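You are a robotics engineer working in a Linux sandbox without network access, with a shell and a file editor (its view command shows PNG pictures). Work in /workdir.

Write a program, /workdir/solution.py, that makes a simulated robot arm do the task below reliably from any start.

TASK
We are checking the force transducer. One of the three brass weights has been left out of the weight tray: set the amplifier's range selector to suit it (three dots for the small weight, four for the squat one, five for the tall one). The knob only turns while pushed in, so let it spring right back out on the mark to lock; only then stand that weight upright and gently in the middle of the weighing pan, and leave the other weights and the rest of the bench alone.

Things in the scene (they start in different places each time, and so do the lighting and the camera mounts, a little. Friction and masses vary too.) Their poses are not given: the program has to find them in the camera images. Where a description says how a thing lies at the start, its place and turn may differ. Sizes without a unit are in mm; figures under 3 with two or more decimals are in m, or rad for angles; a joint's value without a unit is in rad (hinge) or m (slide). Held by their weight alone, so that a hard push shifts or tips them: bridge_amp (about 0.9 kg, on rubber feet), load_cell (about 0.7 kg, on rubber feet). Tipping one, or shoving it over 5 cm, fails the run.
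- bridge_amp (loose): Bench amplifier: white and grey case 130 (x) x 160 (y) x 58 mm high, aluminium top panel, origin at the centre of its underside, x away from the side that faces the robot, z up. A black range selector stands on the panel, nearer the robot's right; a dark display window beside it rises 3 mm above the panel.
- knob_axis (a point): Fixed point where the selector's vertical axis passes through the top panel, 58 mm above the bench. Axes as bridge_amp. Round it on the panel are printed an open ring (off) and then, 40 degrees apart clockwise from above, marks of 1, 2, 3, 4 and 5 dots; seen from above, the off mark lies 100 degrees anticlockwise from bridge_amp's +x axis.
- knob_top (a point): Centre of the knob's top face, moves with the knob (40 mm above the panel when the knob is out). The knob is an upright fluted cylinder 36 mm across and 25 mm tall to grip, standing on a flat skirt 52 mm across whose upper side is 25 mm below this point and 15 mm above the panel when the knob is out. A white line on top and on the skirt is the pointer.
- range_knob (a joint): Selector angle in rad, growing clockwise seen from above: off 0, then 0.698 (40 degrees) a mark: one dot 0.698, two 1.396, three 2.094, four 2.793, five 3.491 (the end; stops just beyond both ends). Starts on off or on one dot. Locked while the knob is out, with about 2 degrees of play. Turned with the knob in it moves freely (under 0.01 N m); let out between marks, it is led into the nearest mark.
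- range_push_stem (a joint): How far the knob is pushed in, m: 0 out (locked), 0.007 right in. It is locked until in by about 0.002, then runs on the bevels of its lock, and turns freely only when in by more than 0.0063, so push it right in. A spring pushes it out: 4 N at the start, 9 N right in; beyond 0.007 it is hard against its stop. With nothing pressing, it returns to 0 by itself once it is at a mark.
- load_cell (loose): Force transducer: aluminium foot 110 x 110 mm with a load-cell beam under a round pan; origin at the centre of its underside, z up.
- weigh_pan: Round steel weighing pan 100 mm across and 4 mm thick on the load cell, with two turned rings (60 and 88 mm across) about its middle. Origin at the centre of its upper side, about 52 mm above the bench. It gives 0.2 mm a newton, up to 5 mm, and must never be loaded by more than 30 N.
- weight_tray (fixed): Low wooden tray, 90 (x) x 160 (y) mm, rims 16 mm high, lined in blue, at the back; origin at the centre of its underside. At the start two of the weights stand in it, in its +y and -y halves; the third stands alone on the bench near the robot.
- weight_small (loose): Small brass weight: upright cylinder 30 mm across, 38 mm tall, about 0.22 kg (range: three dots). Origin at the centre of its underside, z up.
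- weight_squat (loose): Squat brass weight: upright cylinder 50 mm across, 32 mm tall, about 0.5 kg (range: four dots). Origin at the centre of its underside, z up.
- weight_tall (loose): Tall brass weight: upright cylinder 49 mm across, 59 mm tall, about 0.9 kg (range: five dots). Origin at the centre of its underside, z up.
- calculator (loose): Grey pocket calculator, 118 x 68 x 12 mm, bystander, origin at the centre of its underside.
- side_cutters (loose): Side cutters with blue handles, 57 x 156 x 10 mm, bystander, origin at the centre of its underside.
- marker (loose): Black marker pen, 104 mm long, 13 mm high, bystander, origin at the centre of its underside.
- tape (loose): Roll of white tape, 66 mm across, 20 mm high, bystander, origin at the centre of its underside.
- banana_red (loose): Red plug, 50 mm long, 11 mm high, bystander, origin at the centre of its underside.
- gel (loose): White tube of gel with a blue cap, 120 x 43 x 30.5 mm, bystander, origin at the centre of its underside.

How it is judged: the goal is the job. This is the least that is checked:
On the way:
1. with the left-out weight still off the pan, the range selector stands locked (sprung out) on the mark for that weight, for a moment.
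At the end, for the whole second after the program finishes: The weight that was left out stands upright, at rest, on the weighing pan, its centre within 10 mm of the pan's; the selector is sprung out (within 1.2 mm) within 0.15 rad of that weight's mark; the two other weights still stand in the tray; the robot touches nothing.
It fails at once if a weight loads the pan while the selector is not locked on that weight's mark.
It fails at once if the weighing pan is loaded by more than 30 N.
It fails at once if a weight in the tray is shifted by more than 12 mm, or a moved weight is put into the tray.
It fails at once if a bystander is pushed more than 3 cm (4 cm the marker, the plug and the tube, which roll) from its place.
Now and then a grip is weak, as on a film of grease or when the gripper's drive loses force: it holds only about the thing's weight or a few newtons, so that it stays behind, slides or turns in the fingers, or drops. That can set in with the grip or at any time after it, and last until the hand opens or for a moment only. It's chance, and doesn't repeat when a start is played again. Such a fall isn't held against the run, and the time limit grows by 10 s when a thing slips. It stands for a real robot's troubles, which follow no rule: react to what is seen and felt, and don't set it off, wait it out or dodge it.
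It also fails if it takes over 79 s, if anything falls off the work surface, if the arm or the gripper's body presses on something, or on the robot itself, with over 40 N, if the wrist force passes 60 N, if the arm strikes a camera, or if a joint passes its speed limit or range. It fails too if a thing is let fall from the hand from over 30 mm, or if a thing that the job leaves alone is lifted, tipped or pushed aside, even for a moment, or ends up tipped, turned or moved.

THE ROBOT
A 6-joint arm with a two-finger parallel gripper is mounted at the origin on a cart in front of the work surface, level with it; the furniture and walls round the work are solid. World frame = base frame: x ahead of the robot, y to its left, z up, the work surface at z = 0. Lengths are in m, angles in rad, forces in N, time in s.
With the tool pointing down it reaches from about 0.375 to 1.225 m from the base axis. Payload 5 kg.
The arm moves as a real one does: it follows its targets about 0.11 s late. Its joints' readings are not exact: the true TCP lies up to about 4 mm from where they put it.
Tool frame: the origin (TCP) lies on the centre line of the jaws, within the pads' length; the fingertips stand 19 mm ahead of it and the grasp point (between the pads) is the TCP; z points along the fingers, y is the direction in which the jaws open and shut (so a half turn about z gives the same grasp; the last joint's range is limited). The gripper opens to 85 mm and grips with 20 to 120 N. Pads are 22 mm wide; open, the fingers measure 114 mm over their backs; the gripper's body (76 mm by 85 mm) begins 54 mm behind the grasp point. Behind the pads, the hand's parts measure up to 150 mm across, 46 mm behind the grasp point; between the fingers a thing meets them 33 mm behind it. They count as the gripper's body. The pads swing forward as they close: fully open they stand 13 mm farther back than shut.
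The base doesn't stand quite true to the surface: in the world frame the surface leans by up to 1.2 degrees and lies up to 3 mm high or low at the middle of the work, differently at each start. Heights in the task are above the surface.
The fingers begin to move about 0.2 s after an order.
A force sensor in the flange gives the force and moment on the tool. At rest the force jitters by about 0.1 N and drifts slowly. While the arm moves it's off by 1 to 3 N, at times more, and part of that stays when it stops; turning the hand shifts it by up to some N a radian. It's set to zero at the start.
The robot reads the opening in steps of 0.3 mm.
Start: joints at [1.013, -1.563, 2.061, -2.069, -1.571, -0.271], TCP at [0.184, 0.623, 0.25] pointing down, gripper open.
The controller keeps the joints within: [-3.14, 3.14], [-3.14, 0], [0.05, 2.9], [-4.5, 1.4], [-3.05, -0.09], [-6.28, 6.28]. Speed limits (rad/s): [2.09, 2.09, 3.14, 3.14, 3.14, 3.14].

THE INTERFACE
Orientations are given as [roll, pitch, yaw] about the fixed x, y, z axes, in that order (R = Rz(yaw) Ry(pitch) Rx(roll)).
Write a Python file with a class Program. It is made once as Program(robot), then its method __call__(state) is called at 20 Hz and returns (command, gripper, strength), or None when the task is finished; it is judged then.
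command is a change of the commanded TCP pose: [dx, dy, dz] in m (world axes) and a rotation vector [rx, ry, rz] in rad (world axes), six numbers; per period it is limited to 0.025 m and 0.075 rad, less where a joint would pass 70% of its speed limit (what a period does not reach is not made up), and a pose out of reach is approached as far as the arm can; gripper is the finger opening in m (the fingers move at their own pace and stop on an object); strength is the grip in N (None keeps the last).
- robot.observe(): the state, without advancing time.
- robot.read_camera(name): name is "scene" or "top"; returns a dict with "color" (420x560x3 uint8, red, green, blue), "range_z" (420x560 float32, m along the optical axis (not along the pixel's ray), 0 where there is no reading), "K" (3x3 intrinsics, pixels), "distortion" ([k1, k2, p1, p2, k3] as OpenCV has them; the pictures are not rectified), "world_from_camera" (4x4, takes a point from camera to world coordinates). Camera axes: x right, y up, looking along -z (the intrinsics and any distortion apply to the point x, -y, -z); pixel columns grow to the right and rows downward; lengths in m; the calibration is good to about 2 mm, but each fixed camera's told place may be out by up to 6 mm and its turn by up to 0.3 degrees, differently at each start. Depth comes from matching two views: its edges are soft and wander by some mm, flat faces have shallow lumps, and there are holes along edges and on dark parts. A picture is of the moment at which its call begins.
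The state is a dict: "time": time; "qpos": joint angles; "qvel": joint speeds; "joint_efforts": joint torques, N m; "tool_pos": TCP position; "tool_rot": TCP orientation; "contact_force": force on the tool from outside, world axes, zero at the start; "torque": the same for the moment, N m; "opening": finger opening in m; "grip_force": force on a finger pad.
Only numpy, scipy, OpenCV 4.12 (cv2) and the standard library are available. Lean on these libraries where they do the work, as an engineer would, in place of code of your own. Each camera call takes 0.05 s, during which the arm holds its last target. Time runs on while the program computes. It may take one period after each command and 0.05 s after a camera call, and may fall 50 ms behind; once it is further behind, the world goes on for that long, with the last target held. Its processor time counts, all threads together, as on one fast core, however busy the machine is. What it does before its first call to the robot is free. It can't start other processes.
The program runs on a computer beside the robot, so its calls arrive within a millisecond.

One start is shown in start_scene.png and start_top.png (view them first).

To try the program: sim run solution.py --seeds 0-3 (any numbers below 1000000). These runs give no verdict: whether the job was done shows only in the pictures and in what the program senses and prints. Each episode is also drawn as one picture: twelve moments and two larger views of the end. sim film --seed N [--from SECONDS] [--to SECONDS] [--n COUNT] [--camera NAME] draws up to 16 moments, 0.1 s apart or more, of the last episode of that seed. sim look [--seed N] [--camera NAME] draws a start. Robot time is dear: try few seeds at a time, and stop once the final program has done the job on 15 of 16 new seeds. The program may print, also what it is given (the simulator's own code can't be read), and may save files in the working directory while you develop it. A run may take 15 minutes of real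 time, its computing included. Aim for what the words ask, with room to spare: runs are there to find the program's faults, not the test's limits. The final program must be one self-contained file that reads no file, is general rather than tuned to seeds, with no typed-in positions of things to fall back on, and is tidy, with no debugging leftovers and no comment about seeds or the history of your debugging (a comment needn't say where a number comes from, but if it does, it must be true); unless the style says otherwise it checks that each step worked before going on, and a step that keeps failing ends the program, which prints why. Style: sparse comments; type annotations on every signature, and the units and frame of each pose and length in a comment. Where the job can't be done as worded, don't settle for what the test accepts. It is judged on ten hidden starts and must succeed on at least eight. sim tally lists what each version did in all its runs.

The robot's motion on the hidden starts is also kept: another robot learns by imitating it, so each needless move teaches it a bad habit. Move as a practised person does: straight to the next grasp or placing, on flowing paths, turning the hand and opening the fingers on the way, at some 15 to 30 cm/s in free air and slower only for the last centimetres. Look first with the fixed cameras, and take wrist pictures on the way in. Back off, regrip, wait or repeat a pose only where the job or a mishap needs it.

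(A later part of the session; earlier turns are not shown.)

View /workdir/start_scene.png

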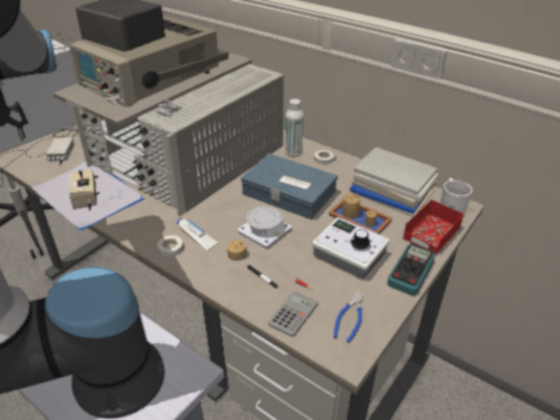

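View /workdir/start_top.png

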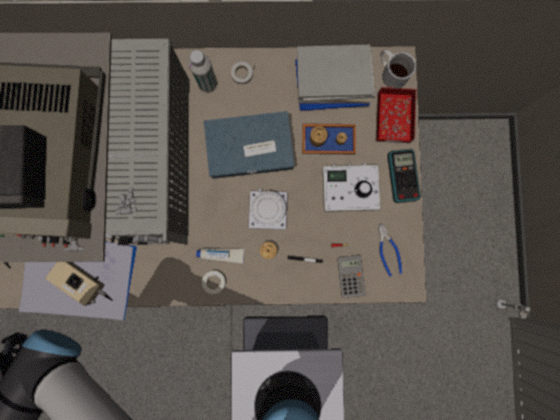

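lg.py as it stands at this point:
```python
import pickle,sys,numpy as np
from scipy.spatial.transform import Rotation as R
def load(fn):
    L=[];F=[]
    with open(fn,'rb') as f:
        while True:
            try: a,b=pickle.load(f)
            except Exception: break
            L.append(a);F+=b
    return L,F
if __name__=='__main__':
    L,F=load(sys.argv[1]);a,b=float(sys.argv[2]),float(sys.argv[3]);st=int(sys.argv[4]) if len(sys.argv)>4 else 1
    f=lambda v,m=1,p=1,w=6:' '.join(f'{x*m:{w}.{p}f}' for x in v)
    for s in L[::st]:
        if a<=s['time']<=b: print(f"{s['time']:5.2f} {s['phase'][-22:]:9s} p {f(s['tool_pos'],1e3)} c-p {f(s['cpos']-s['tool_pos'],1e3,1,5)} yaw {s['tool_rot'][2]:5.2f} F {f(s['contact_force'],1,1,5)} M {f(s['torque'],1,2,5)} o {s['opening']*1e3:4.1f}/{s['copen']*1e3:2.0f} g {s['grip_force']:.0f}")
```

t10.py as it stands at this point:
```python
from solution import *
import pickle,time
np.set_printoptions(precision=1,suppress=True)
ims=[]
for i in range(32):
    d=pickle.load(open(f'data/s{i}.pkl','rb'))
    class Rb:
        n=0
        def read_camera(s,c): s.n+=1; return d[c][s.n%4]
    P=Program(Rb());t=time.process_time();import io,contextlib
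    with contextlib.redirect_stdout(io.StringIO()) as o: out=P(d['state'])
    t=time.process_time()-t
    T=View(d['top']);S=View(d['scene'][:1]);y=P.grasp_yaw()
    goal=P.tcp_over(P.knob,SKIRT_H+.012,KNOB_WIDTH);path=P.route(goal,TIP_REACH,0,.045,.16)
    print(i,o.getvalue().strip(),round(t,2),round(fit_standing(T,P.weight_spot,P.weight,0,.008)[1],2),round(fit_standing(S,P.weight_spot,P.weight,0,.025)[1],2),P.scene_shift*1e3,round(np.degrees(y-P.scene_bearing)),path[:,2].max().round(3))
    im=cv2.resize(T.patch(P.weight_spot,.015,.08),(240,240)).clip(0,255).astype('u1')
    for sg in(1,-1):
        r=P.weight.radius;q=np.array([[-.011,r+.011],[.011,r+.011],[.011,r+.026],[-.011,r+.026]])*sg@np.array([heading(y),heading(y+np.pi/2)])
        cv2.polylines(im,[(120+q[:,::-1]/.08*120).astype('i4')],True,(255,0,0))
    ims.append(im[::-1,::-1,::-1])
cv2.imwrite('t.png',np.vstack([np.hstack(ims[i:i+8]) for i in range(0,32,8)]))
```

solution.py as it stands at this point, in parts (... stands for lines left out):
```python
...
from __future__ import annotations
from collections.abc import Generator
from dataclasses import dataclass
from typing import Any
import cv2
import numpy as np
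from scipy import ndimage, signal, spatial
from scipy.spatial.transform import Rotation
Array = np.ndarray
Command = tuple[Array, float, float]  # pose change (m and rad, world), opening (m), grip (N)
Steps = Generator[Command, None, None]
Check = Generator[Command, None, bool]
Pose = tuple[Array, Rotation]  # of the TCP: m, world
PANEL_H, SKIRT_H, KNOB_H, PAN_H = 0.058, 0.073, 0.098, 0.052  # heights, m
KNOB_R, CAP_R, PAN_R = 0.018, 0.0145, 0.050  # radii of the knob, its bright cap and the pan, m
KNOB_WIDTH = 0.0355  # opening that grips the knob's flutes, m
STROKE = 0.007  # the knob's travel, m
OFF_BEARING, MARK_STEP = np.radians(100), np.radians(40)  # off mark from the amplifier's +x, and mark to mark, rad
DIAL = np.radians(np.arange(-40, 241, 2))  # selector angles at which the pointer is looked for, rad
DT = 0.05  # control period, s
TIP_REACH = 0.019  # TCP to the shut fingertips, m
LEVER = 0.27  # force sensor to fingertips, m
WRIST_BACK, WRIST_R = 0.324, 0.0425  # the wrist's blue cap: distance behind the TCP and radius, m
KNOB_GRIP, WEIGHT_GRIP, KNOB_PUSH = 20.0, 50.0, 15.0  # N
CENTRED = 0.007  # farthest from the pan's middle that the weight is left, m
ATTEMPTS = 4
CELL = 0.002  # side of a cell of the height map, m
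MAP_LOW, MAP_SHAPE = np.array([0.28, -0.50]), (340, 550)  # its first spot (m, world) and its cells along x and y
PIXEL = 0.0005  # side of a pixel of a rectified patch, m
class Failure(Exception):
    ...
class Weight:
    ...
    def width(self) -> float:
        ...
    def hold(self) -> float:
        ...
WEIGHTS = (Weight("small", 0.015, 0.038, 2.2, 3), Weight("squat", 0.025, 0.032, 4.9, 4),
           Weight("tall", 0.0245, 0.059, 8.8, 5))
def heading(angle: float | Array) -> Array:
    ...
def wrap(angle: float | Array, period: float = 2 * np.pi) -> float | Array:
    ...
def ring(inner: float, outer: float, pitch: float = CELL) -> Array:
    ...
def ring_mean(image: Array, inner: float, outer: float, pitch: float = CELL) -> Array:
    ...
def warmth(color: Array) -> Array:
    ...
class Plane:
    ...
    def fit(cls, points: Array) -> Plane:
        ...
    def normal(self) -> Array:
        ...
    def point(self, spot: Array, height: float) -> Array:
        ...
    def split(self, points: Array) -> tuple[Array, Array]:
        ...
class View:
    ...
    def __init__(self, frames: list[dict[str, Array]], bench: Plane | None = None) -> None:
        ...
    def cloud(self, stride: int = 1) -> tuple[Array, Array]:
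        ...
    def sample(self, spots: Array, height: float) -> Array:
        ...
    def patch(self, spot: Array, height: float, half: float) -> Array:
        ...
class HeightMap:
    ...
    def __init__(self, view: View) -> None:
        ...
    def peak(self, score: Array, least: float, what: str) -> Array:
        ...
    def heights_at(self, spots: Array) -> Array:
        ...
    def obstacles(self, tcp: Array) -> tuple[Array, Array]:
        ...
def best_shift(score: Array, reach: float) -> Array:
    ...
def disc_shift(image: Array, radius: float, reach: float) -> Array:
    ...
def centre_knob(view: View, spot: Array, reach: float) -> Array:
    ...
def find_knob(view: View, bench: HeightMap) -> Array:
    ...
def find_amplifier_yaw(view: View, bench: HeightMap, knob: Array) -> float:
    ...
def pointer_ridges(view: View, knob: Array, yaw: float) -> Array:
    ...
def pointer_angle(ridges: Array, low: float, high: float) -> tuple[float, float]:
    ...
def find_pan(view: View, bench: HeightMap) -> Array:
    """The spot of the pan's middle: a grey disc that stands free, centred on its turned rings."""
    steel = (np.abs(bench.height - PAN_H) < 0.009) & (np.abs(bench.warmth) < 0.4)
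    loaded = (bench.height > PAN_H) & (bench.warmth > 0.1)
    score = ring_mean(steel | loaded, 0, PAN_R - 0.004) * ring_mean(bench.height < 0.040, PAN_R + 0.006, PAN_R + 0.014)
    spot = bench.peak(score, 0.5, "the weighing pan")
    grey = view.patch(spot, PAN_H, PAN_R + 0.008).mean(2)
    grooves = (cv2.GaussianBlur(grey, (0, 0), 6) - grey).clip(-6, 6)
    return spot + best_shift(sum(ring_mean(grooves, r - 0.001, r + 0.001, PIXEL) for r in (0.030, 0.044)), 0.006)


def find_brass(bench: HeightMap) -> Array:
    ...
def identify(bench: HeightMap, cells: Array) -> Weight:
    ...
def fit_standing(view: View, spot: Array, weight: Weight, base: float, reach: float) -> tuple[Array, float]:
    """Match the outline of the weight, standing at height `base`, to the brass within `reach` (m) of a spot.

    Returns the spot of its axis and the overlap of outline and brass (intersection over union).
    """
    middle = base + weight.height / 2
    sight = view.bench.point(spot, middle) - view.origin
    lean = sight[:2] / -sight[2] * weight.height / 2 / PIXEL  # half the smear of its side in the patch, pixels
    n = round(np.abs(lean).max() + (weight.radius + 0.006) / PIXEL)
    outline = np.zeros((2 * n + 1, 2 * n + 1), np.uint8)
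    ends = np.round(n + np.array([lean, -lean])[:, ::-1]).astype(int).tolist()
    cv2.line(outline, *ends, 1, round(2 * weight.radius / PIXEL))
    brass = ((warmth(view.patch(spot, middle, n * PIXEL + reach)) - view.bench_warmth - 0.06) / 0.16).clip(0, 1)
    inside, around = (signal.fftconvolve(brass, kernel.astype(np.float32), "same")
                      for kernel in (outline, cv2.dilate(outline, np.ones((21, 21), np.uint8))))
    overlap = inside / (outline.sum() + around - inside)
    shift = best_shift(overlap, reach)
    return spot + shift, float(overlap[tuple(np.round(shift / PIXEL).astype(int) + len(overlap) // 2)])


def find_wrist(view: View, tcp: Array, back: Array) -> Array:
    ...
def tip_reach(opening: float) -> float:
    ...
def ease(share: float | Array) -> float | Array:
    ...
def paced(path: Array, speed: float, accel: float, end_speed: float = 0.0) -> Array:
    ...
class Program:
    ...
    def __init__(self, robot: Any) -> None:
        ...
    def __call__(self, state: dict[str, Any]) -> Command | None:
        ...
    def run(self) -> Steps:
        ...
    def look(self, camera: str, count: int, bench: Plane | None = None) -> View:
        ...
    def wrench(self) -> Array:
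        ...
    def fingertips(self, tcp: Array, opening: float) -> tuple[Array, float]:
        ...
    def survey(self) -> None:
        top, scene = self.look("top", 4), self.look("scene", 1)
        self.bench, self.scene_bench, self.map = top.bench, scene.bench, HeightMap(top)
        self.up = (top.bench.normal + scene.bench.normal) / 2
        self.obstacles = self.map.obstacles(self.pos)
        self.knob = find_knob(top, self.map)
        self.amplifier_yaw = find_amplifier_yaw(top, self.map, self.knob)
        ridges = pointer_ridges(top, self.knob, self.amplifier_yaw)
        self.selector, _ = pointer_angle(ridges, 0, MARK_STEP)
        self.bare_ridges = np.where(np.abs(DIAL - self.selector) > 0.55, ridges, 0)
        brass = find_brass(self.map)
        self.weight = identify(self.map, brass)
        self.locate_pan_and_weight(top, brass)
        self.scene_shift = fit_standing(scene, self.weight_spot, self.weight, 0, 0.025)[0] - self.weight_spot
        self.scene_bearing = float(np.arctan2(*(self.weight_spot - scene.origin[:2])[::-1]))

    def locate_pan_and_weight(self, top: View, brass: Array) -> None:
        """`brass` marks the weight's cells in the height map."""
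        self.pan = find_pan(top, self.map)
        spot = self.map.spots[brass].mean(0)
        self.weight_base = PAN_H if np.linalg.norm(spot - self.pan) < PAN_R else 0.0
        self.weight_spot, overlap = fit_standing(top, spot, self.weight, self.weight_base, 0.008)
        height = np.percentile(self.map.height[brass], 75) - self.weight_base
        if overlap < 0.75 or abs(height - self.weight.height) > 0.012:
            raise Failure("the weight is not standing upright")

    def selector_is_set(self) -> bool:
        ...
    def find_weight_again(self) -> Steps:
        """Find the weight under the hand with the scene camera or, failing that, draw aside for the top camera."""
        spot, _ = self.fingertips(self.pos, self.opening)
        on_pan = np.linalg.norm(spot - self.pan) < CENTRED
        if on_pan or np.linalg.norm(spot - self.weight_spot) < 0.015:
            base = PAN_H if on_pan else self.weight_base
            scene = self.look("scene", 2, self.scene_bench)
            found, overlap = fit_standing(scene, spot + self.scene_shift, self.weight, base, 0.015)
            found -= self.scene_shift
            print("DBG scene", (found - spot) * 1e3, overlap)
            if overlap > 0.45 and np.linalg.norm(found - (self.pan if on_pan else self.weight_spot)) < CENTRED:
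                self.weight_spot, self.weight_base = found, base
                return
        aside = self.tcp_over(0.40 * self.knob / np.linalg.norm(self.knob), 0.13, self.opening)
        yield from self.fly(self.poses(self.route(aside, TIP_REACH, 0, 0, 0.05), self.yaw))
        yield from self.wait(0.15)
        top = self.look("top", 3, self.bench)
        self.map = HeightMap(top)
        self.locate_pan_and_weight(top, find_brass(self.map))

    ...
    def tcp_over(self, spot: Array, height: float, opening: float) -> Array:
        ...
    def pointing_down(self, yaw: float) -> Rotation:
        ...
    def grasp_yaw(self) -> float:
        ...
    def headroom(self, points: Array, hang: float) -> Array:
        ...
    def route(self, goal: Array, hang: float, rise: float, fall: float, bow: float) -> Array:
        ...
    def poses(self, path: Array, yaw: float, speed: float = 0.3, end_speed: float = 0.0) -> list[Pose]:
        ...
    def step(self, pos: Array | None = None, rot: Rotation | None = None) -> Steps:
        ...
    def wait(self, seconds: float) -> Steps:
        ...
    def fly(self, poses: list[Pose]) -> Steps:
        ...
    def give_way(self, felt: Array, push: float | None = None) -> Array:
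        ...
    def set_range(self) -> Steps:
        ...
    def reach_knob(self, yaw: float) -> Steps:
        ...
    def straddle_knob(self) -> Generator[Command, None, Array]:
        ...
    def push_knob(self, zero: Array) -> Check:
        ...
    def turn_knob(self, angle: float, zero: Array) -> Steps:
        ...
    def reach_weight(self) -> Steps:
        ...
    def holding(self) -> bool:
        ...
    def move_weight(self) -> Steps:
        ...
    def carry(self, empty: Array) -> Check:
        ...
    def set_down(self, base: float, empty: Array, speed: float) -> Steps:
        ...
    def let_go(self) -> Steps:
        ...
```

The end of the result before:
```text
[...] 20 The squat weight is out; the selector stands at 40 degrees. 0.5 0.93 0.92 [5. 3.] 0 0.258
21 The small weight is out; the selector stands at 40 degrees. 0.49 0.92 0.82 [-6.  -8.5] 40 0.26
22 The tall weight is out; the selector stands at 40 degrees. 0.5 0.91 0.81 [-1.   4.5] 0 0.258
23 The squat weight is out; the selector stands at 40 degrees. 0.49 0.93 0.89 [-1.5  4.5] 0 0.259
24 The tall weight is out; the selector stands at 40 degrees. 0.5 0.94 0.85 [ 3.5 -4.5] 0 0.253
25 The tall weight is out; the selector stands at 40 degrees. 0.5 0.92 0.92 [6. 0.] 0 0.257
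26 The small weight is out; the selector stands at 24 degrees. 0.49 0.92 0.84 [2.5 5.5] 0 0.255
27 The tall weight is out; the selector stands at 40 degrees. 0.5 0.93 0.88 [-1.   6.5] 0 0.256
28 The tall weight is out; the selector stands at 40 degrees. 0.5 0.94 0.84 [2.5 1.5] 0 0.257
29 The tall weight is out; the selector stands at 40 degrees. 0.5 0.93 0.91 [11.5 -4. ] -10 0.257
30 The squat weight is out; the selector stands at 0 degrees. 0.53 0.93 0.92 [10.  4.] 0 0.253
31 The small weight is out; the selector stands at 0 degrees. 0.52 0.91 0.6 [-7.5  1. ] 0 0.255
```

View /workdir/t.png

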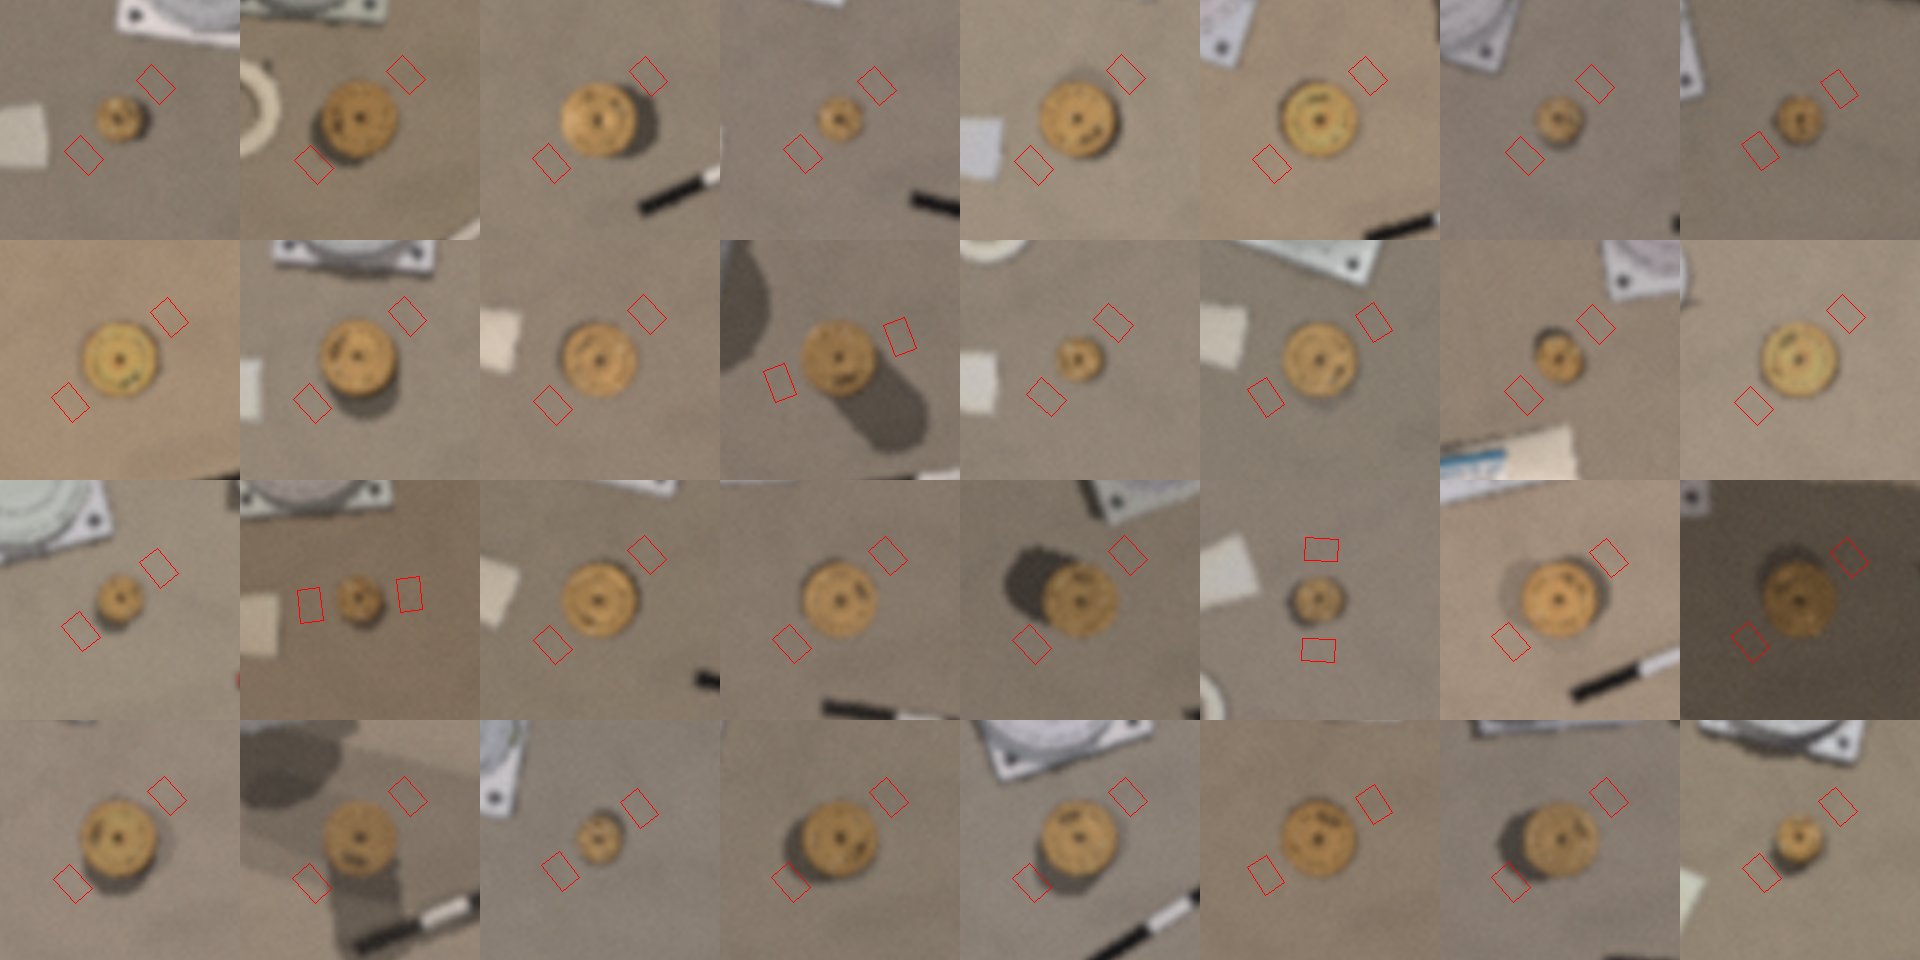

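```bash
cd /workdir; cat solution.py audit.py logger.py > dbg.py; sim run dbg.py --seeds 24-31 | tee out.txt | grep -v -e drawn -e printed
```

```text
seed 24: ran (18.73 s, 0.18 s of it while the program computed)
  peaks (forces smoothed over 0.04 s; joint_speed as a share of its limit): {'wrist_N': 24.83, 'joint_speed': 0.41}
    /workdir/data/r221738_2147.pkl
    The tall weight is out; the selector stands at 40 degrees.
    DBG wrist shift [ 4.43905932 -4.56564074  4.30588095]
    DBG touch - wrist [-0.07754845  0.05174203  0.54039155] crank (0.10934919362067151-0.09970536953387277j)
    DBG pointer [200. 200.] 0.28226977586746216 amp [0.5 0.5]
    DBG touchdown gap -0.13148561932323222 7.252340028198068
    DBG scene [-3.5 -2. ] 0.7917261422688829
    Done: the weight stands 4 mm from the middle of the pan.
    AUDIT t 15.4833
    AUDIT weight-pan [1.60264901 1.28918322] pan moved [-0.5 -0.5]
seed 25: ran (18.87 s, 0.23 s of it while the program computed)
  peaks (forces smoothed over 0.04 s; joint_speed as a share of its limit): {'wrist_N': 21.75, 'joint_speed': 0.41}
    /workdir/data/r221738_2148.pkl
    The tall weight is out; the selector stands at 40 degrees.
    DBG wrist shift [2.0195407  4.00819863 1.56088332]
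    DBG touch - wrist [ 2.61090176  0.44510514 -0.04248515] crank (-2.3204688949342356-0.07196865124473842j)
    DBG pointer [200. 192.] 0.2560349702835083 amp [0. 0.]
    DBG touchdown gap -0.07838382304913016 7.296180271379116
    DBG scene [ 1. -2.] 0.8843008511098503
    Done: the weight stands 2 mm from the middle of the pan.
    AUDIT t 15.725
    AUDIT weight-pan [2.20776256 0.76027397] pan moved [-0.5  0. ]
seed 26: ran (17.63 s, 0.28 s of it while the program computed)
  peaks (forces smoothed over 0.04 s; joint_speed as a share of its limit): {'wrist_N': 21.04, 'joint_speed': 0.44}
    /workdir/data/r221737_2150.pkl
    The small weight is out; the selector stands at 24 degrees.
    DBG wrist shift [ 6.99973156 -0.5005981  -0.16388503]
    DBG touch - wrist [ 0.42982862 -1.237266    0.76222176] crank (1.0661349402988098+0.12498369845508778j)
    DBG pointer [120. 124.] 0.25934386253356934 amp [ 1.  -0.5]
    DBG touchdown gap 0.12644298961793365 2.763986249719462
    DBG scene [ 0.5 -4.5] 0.7654833885855589
    Done: the weight stands 5 mm from the middle of the pan.
    AUDIT t 14.2167
    AUDIT weight-pan [ 2.3057554  -2.96043165] pan moved [0.5 0. ]
seed 27: ran (19.09 s, 0.29 s of it while the program computed)
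  peaks (forces smoothed over 0.04 s; joint_speed as a share of its limit): {'wrist_N': 22.92, 'joint_speed': 0.41}
    /workdir/data/r221737_2152.pkl
    The tall weight is out; the selector stands at 40 degrees.
    DBG wrist shift [-6.50586132  3.49603145  0.35749587]
    DBG touch - wrist [2.44798442 1.87458429 1.71062677] crank (-2.960217127739397-0.18262418043494458j)
    DBG pointer [200. 198.] 0.28428417444229126 amp [0.  0.5]
    DBG touchdown gap -0.4175632875151186 8.572423599203539
    DBG scene [ 0.5 -0.5] 0.7901492322703558
    Done: the weight stands 1 mm from the middle of the pan.
    AUDIT t 15.675
    AUDIT weight-pan [1.36547085 2.8161435 ] pan moved [-3.   7.5]
seed 28: ran (18.54 s, 0.19 s of it while the program computed)
  peaks (forces smoothed over 0.04 s; joint_speed as a share of its limit): {'wrist_N': 18.24, 'joint_speed': 0.41}
    /workdir/data/r221793_2180.pkl
    The tall weight is out; the selector stands at 40 degrees.
    DBG wrist shift [ 0.5363717  -3.98863996 -2.53705165]
    DBG touch - wrist [-0.03736774 -0.26772193 -0.17759291] crank (0.18102266516318083-0.08637180916924335j)
    DBG pointer [200. 198.] 0.23163312673568726 amp [0.5 0. ]
    DBG touchdown gap -1.25383230633018 7.9915550637008055
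    DBG scene [-1. -2.] 0.7905373400597068
    Done: the weight stands 2 mm from the middle of the pan.
    AUDIT t 15.5417
    AUDIT weight-pan [1.54722793 0.00821355] pan moved [-1.  0.]
seed 29: ran (18.78 s, 0.18 s of it while the program computed)
  peaks (forces smoothed over 0.04 s; joint_speed as a share of its limit): {'wrist_N': 21.06, 'joint_speed': 0.41}
    /workdir/data/r221795_2183.pkl
    The tall weight is out; the selector stands at 40 degrees.
    DBG wrist shift [1.99150291 1.55736744 2.87407937]
    DBG touch - wrist [-0.55009495 -0.41243331 -1.34723579] crank (0.8217535564834466-0.0956600130060269j)
    DBG pointer [200. 196.] 0.23551112413406372 amp [-0.5  0. ]
    DBG touchdown gap -0.4401635234176221 8.563287390628721
    DBG scene [-3.  -3.5] 0.8360226077529856
    Done: the weight stands 5 mm from the middle of the pan.
    AUDIT t 15.6333
    AUDIT weight-pan [ 1.34444444 -0.45333333] pan moved [-1.5  0. ]
seed 30: ran (18.2 s, 0.3 s of it while the program computed)
  peaks (forces smoothed over 0.04 s; joint_speed as a share of its limit): {'wrist_N': 24.22, 'joint_speed': 0.41}
    /workdir/data/r221797_2191.pkl
    The squat weight is out; the selector stands at 0 degrees.
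    DBG wrist shift [2.83888748 8.10081288 8.63725718]
    DBG touch - wrist [ 0.53036544 -0.78822455  2.38259884] crank (-0.020217762513142803-0.18058268222903756j)
    DBG pointer [160. 158.] 0.3420262336730957 amp [0. 0.]
    DBG touchdown gap 0.06621783169101503 5.206719816474037
    DBG scene [-0.5  1. ] 0.8342202744144778
    Done: the weight stands 1 mm from the middle of the pan.
    AUDIT t 15.075
    AUDIT weight-pan [0.42743764 0.87188209] pan moved [-0.5 -1. ]
seed 31: ran (18.24 s, 0.24 s of it while the program computed)
  peaks (forces smoothed over 0.04 s; joint_speed as a share of its limit): {'wrist_N': 19.3, 'joint_speed': 0.52}
    /workdir/data/r221802_2199.pkl
    The small weight is out; the selector stands at 0 degrees.
    DBG wrist shift [-6.49231412  3.00269695 -0.31932549]
    DBG touch - wrist [ 0.13678306 -1.86522296  1.07837842] crank (0.7375416065946726+0.12802379784996132j)
    DBG pointer [120. 122.] 0.231012225151062 amp [ 0.  -0.5]
    DBG touchdown gap -0.24237437470382706 3.1192276678298505
    DBG scene [-3.5 -4. ] 0.4542276088183285
    Done: the weight stands 5 mm from the middle of the pan.
    AUDIT t 14.975
    Stopped: the weight is not standing upright.
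8 run
```

```bash
cd /workdir; cat > t11.py <<'E'
from lg import *
from solution import *
cols=[]
for fn in sys.argv[1:]:
    L,F=load(fn);T=View([f[2] for f in F[:4]]);V=View([f[2] for f in F[-3:]],T.bench);S=View([f[2] for f in F[-5:-3]],View([F[4][2]]).bench);B=HeightMap(T);B1=HeightMap(V)
    w=identify(B,find_brass(B));pan=find_pan(T,B);c=find_brass(B1);sp=B1.spots[c].mean(0)
    print(w.name,(find_pan(V,B1)-pan)*1e3,(sp-pan)*1e3,fit_standing(V,sp,w,PAN_H,.008)[1],np.percentile(B1.height[c],75)-PAN_H,V.bench_warmth,S.bench_warmth)
    ij=np.round((pan-MAP_LOW)/CELL).astype(int)
    wm=lambda p,v:cv2.applyColorMap(((warmth(p)-v.bench_warmth+.3)/.8*255).clip(0,255).astype('u1'),cv2.COLORMAP_TURBO)
    p=V.patch(pan,PAN_H,.07)
    cols.append(np.vstack([p[...,::-1].clip(0,255).astype('u1'),wm(p,V),cv2.resize(cv2.applyColorMap((B1.height[ij[0]-35:ij[0]+35,ij[1]-35:ij[1]+35]*2000).clip(0,255).astype('u1'),cv2.COLORMAP_TURBO),(281,281)),wm(S.patch(pan,PAN_H+w.height/2,.07),S)]))
cv2.imwrite('t.png',np.hstack(cols))
E
python3 t11.py $(grep -o '/workdir/data/r.*pkl' out.txt | tail -7)
```

View /workdir/t.png

```text
tall [-0.5  0. ] [1.20776256 0.26027397] 0.9021318167739014 0.056176998 0.21622317 0.17839664
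small [0.5 0. ] [ 2.8057554  -1.96043165] 0.7877414971398006 0.032309517 0.16395466 0.13353144
tall [-3.   7.5] [-1.13452915  1.3161435 ] 0.8691649055100599 0.057653584 0.21173544 0.16660416
tall [-1.  0.] [ 0.04722793 -0.49178645] 0.8480201433033079 0.054699466 0.15300722 0.12683648
tall [-1.5  0. ] [0.34444444 0.04666667] 0.8226952678202333 0.05511845 0.24997078 0.18232161
squat [-0.5 -1. ] [-0.07256236  0.37188209] 0.8925231193570905 0.03408844 0.17212869 0.13096844
small [0. 0.] [-0.60839161 -0.86013986] 0.7355278523434049 0.03895364 0.22705738 0.1835617
```

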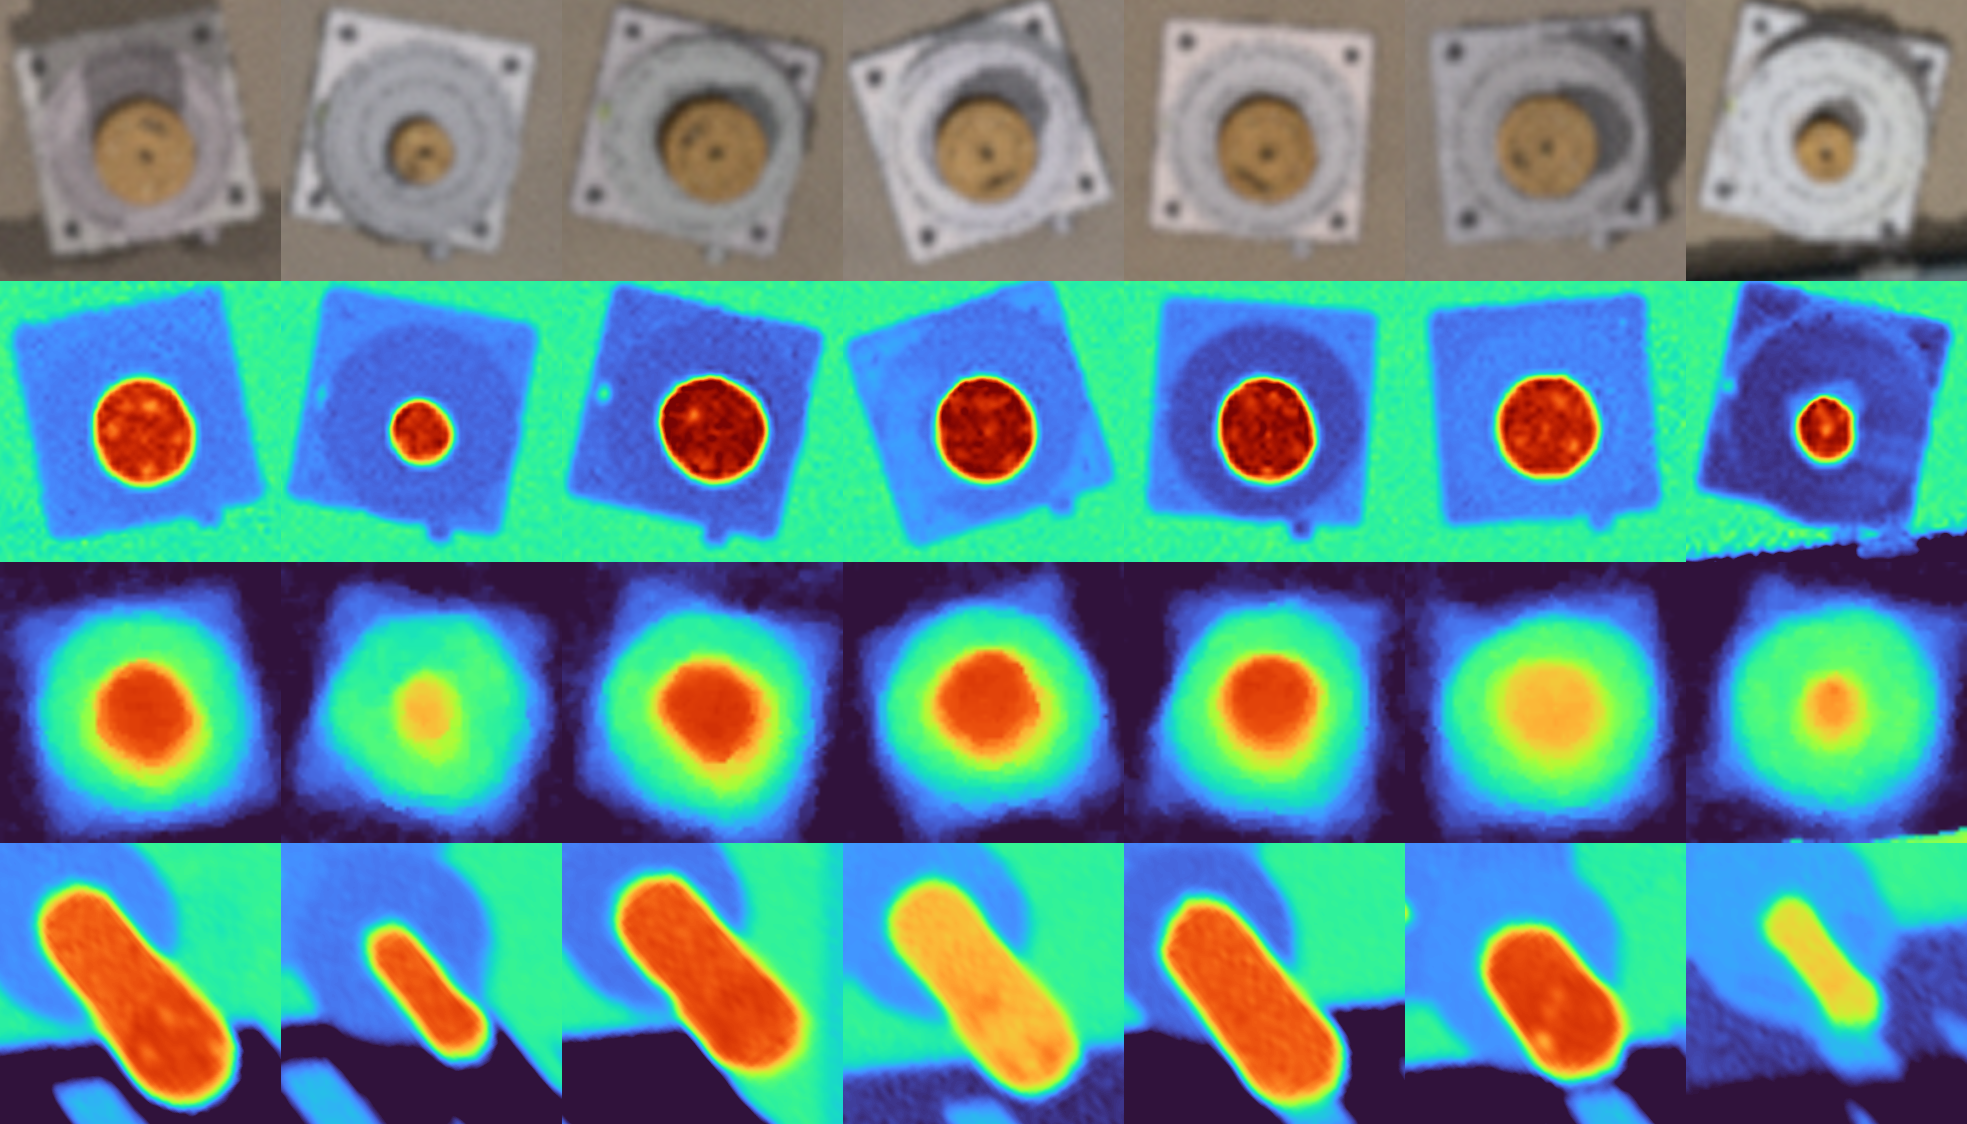

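```bash
cd /workdir; python3 - <<'E'
s=open('solution.py').read()
def rep(a,b):
    global s
    assert a in s,a
    s=s.replace(a,b)
rep('''    loaded = (bench.height > PAN_H) & (bench.warmth > 0.1)
''','')
rep("ring_mean(steel | loaded, 0","ring_mean(steel, 0")
rep('''    brass = ((warmth(view.patch(spot, middle, n * PIXEL + reach)) - view.bench_warmth - 0.06) / 0.16).clip(0, 1)
''','''    edge = view.bench_warmth + (0.0 if base else 0.06)  # the outline looks cooler against the pan's steel
    brass = ((warmth(view.patch(spot, middle, n * PIXEL + reach)) - edge) / 0.12).clip(0, 1)
''')
rep('''        self.locate_pan_and_weight(top, brass)
''','''        self.pan = find_pan(top, self.map)
        self.locate_weight(top, brass)
''')
rep('''    def locate_pan_and_weight(self, top: View, brass: Array) -> None:
        """`brass` marks the weight's cells in the height map."""
        self.pan = find_pan(top, self.map)
''','''    def locate_weight(self, top: View, brass: Array) -> None:
        """`brass` marks the weight's cells in the height map."""
''')
rep('''        self.locate_pan_and_weight(top, find_brass(self.map))
''','''        self.locate_weight(top, find_brass(self.map))
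        if not self.weight_base:
            self.pan = find_pan(top, self.map)
''')
rep("if overlap < 0.75 or","if overlap < 0.72 or")
open('solution.py','w').write(s)
E
sed -i 's/locate_pan_and_weight/locate_weight/' audit.py
python3 t11.py $(grep -o '/workdir/data/r.*pkl' out.txt | tail -7) | cut -c1-110; python3 t10.py | awk '{printf "%s/%s ", $13,$14}'; echo
cat > t12.py <<'E'
from solution import *
import pickle
o=[]
for i in range(32):
    d=pickle.load(open(f'data/s{i}.pkl','rb'));T=View(d['top']);B=HeightMap(T);pan=find_pan(T,B)
    p=T.patch(pan,.012,.095);m=((warmth(p)-T.bench_warmth<-.09)&(p.mean(2)>70)).astype('u1');m=cv2.morphologyEx(ndimage.binary_fill_holes(m).astype('u1'),cv2.MORPH_OPEN,np.ones((31,31)))
    l,_=ndimage.label(m);c,sz,_=cv2.minAreaRect(np.argwhere(l==l[190,190]).astype('f4'))
    print(i,((np.array(c)-190)/2).round(1),(np.array(sz)/2).round(),end=' | ')
E
python3 t12.py
cat > fault.py <<'E'


_Base=Program
class Program(_Base):
    done=False
    def mode(self): return FAULTS[round(float(self.first_spot[1])*1e3/1)] if False else FAULT
    def turn_knob(self,angle,zero):
        if FAULT=='knob' and not self.done:
            self.done=True
            yield from _Base.turn_knob(self,angle-MARK_STEP,zero); self.selector+=MARK_STEP
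        else: yield from _Base.turn_knob(self,angle,zero)
    def carry(self,empty):
        if FAULT=='knob' or self.done: return (yield from _Base.carry(self,empty))
        self.done=True
        if FAULT=='offcentre':
            pan=self.pan; self.pan=pan+[.012,-.012]; r=yield from _Base.carry(self,empty); self.pan=pan; return r
        g=_Base.carry(self,empty); i=0; hold=self.holding
        try:
            while True:
                c=next(g); i+=1
                if FAULT=='stay' and i==3: self.opening=self.weight.width+.003
                if FAULT=='stay' and i==10: self.opening=self.weight.width-.012
                if FAULT=='drop' and i==13: self.opening=self.weight.width+.003
                if FAULT=='drop' and i==16: self.opening=self.weight.width-.012
                if FAULT=='catch' and i==16: return False
                yield c
        except StopIteration as e: return e.value
E
for fs in stay:2 knob:3 offcentre:4 catch:0 drop:5; do f=${fs%:*}; (cat solution.py; echo "FAULT='$f'"; cat fault.py logger.py) > dbg_$f.py; echo; echo == $f; sim run dbg_$f.py --seeds ${fs#*:} | grep -v -e printed -e 'wrist shift'; done
```

```text
tall [-0.5  0. ] [1.20776256 0.26027397] 0.9512559656130958 0.056176998 0.21622317 0.17839664
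small [0.5 0. ] [ 2.8057554  -1.96043165] 0.8564607359665625 0.032309517 0.16395466 0.13353144
0.52/0.9 0.51/0.91 0.56/0.91 0.49/0.92 0.51/0.95 0.65/0.96 0.49/0.92 0.49/0.92 0.49/0.94 0.51/0.93 0.49/0.95 0.51/0.93 0.49/0.93 0.5/0.95 0.5/0.93 0.5/0.96 0.49/0.91 0.49/0.92 0.54/0.95 0.5/0.94 0.5/0.91 0.49/0.92 0.51/0.9 0.5/0.92 0.52/0.93 0.5/0.91 0.44/0.92 0.51/0.92 0.51/0.93 0.51/0.92 0.5/0.93 0.5/0.91 
0 [ 1.  -0.5] [112. 114.] | 1 [-0.2  0.4] [112. 112.] | 2 [ 1.8 -0. ] [117. 113.] | 3 [ 1.5 -0.3] [112. 115.] | 4 [ 2.3 -0.2] [112. 118.] | 5 [2.4 0. ] [113. 116.] | 6 [1.7 0.9] [114. 116.] | 7 [1.1 0.6] [115. 112.] | 8 [2.4 0.1] [117. 118.] | 9 [0.5 0.4] [111. 114.] | 10 [1.6 0.8] [116. 113.] | 11 [1. 1.] [114. 116.] | 12 [ 1.7 -0.3] [113. 116.] | 13 [ 2.4 -0.7] [113. 118.] | 14 [1.7 0.4] [116. 112.] | 15 [1.  0.2] [111. 113.] | 16 [0.7 0.7] [115. 112.] | 17 [-0.3  0.1] [114. 113.] | 18 [ 1.5 -0.3] [112. 116.] | 19 [ 0.  -0.2] [113. 112.] | 20 [1.2 0.9] [114. 112.] | 21 [1.6 1. ] [112. 114.] | 22 [1.7 0. ] [117. 114.] | 23 [1.1 0.2] [114. 112.] | 24 [1.8 0. ] [114. 117.] | 25 [1.7 0.2] [118. 112.] | 26 [1.8 0.3] [114. 115.] | 27 [1.5 1.1] [115. 116.] | 28 [1.4 0.6] [117. 113.] | 29 [0.7 0.2] [112. 113.] | 30 [0.3 0.4] [114. 113.] | 31 [1.6 0.3] [114. 119.] | 
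== stay
seed 2: ran (21.27 s, 0.07 s of it while the program computed)
  peaks (forces smoothed over 0.04 s; joint_speed as a share of its limit): {'wrist_N': 22.8, 'joint_speed': 0.41}
    /workdir/data/r221975_2359.pkl
    The squat weight is out; the selector stands at 0 degrees.
    DBG touch - wrist [-0.44712021  3.38931305  1.0164189 ] crank (-0.7523323479612696-0.0921610291272569j)
    DBG pointer [160. 160.] 0.3539090156555176 amp [ 0. -1.]
    The weight slipped.
    The weight stands 171 mm from the middle of the pan and must be taken again.
    DBG touchdown gap -0.6900133343725606 4.443378798387691
    DBG scene [ 1.5 -2. ] 0.8978518340401718
    Done: the weight stands 3 mm from the middle of the pan.
seed 2 drawn, picture: /workdir/pics/film_58_2.png
1 run

== knob
seed 3: ran (23.21 s, 0.06 s of it while the program computed)
  peaks (forces smoothed over 0.04 s; joint_speed as a share of its limit): {'wrist_N': 23.5, 'joint_speed': 0.38}
    /workdir/data/r222035_2381.pkl
    The small weight is out; the selector stands at 40 degrees.
    DBG touch - wrist [0.36433305 1.63168339 2.26274745] crank (-1.3513745649667763-0.04655859546350485j)
    DBG pointer [120.  82.] 0.38168102502822876 amp [0. 0.]
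    The selector stands at 80 degrees, off its mark.
    DBG touch - wrist [0.47172935 1.08797007 0.98977235] crank (-1.1992655646711243-0.11454684742425672j)
    DBG pointer [120. 126.] 0.2135750651359558 amp [0. 0.]
    DBG touchdown gap 0.18744444102949953 3.4548715214400056
    DBG scene [-1.  -2.5] 0.8774379165445683
    Done: the weight stands 3 mm from the middle of the pan.
seed 3 drawn, picture: /workdir/pics/film_59_3.png
1 run

== offcentre
seed 4: ran (23.82 s, 0.12 s of it while the program computed)
  peaks (forces smoothed over 0.04 s; joint_speed as a share of its limit): {'wrist_N': 17.7, 'joint_speed': 0.41}
    /workdir/data/r222095_2403.pkl
    The tall weight is out; the selector stands at 40 degrees.
    DBG touch - wrist [ 0.47651034 -1.17553818 -0.04172778] crank (0.17831489997632563-0.1271947578283247j)
    DBG pointer [200. 198.] 0.362334668636322 amp [0. 0.]
    DBG touchdown gap -0.13060145174516313 7.248844523453941
    The weight stands 20 mm from the middle of the pan and must be taken again.
    DBG touchdown gap 1.0583576613398122 7.230992199200865
    DBG scene [-2.  -3.5] 0.8520054772125376
    Done: the weight stands 4 mm from the middle of the pan.
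seed 4 drawn, picture: /workdir/pics/film_60_4.png
1 run

== catch
seed 0: ran (42.35 s)
  peaks (forces smoothed over 0.04 s; joint_speed as a share of its limit): {'wrist_N': 18.35, 'joint_speed': 0.41}
    /workdir/data/r222169_2425.pkl
    The small weight is out; the selector stands at 40 degrees.
    DBG touch - wrist [0.1166426  4.87945643 0.44021347] crank (-4.02865646339317+0.07687518155795027j)
    DBG pointer [120. 122.] 0.3606609106063843 amp [-0.5  0. ]
    The weight slipped.
    DBG touchdown gap 0.1678038334697275 13.326921298352623
    DBG scene [-9.5  4.5] 0.8124536479892814
    The weight stands 131 mm from the middle of the pan and must be taken again.
    DBG touchdown gap -1.5944216059234768 2.870394069909218
    DBG scene [-8.  7.] 0.7852908356868333
    The weight stands 9 mm from the middle of the pan and must be taken again.
    DBG touchdown gap -1.57424750604096 2.880538589082228
    DBG scene [-7.  8.] 0.7978013056971872
    The weight stands 8 mm from the middle of the pan and must be taken again.
    DBG touchdown gap -1.5916174955503544 3.6116877738198183
    DBG scene [-7.  8.] 0.7971096965321
    The weight stands 8 mm from the middle of the pan and must be taken again.
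    Stopped: the weight does not get to the middle of the pan.
seed 0 drawn, picture: /workdir/pics/film_61_0.png
1 run

== drop
seed 5: ran (21.96 s, 0.06 s of it while the program computed)
  peaks (forces smoothed over 0.04 s; joint_speed as a share of its limit): {'wrist_N': 25.51, 'joint_speed': 0.41}
    /workdir/data/r222278_2451.pkl
    The squat weight is out; the selector stands at 0 degrees.
    DBG touch - wrist [-0.73619237  0.72888121 -3.40799835] crank (0.46889771263063085-0.15304865753203067j)
    DBG pointer [160. 158.] 0.4340534806251526 amp [0. 0.]
    The weight slipped.
    The weight stands 79 mm from the middle of the pan and must be taken again.
    DBG touchdown gap 0.09875117960322921 4.02801733389626
    DBG scene [6.  2.5] 0.8597945432924191
    Done: the weight stands 6 mm from the middle of the pan.
seed 5 drawn, picture: /workdir/pics/film_62_5.png
1 run
Traceback (most recent call last):
  File "/workdir/t11.py", line 7, in <module>
    print(w.name,(find_pan(V,B1)-pan)*1e3,(sp-pan)*1e3,fit_standing(V,sp,w,PAN_H,.008)[1],np.percentile(B1.height[c],75)-PAN_H,V.bench_warmth,S.bench_warmth)
                  ~~~~~~~~^^^^^^
  File "/workdir/solution.py", line 278, in find_pan
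    spot = bench.peak(score, 0.5, "the weighing pan")
  File "/workdir/solution.py", line 190, in peak
    raise Failure(f"cannot find {what}")
solution.Failure: cannot find the weighing pan
```

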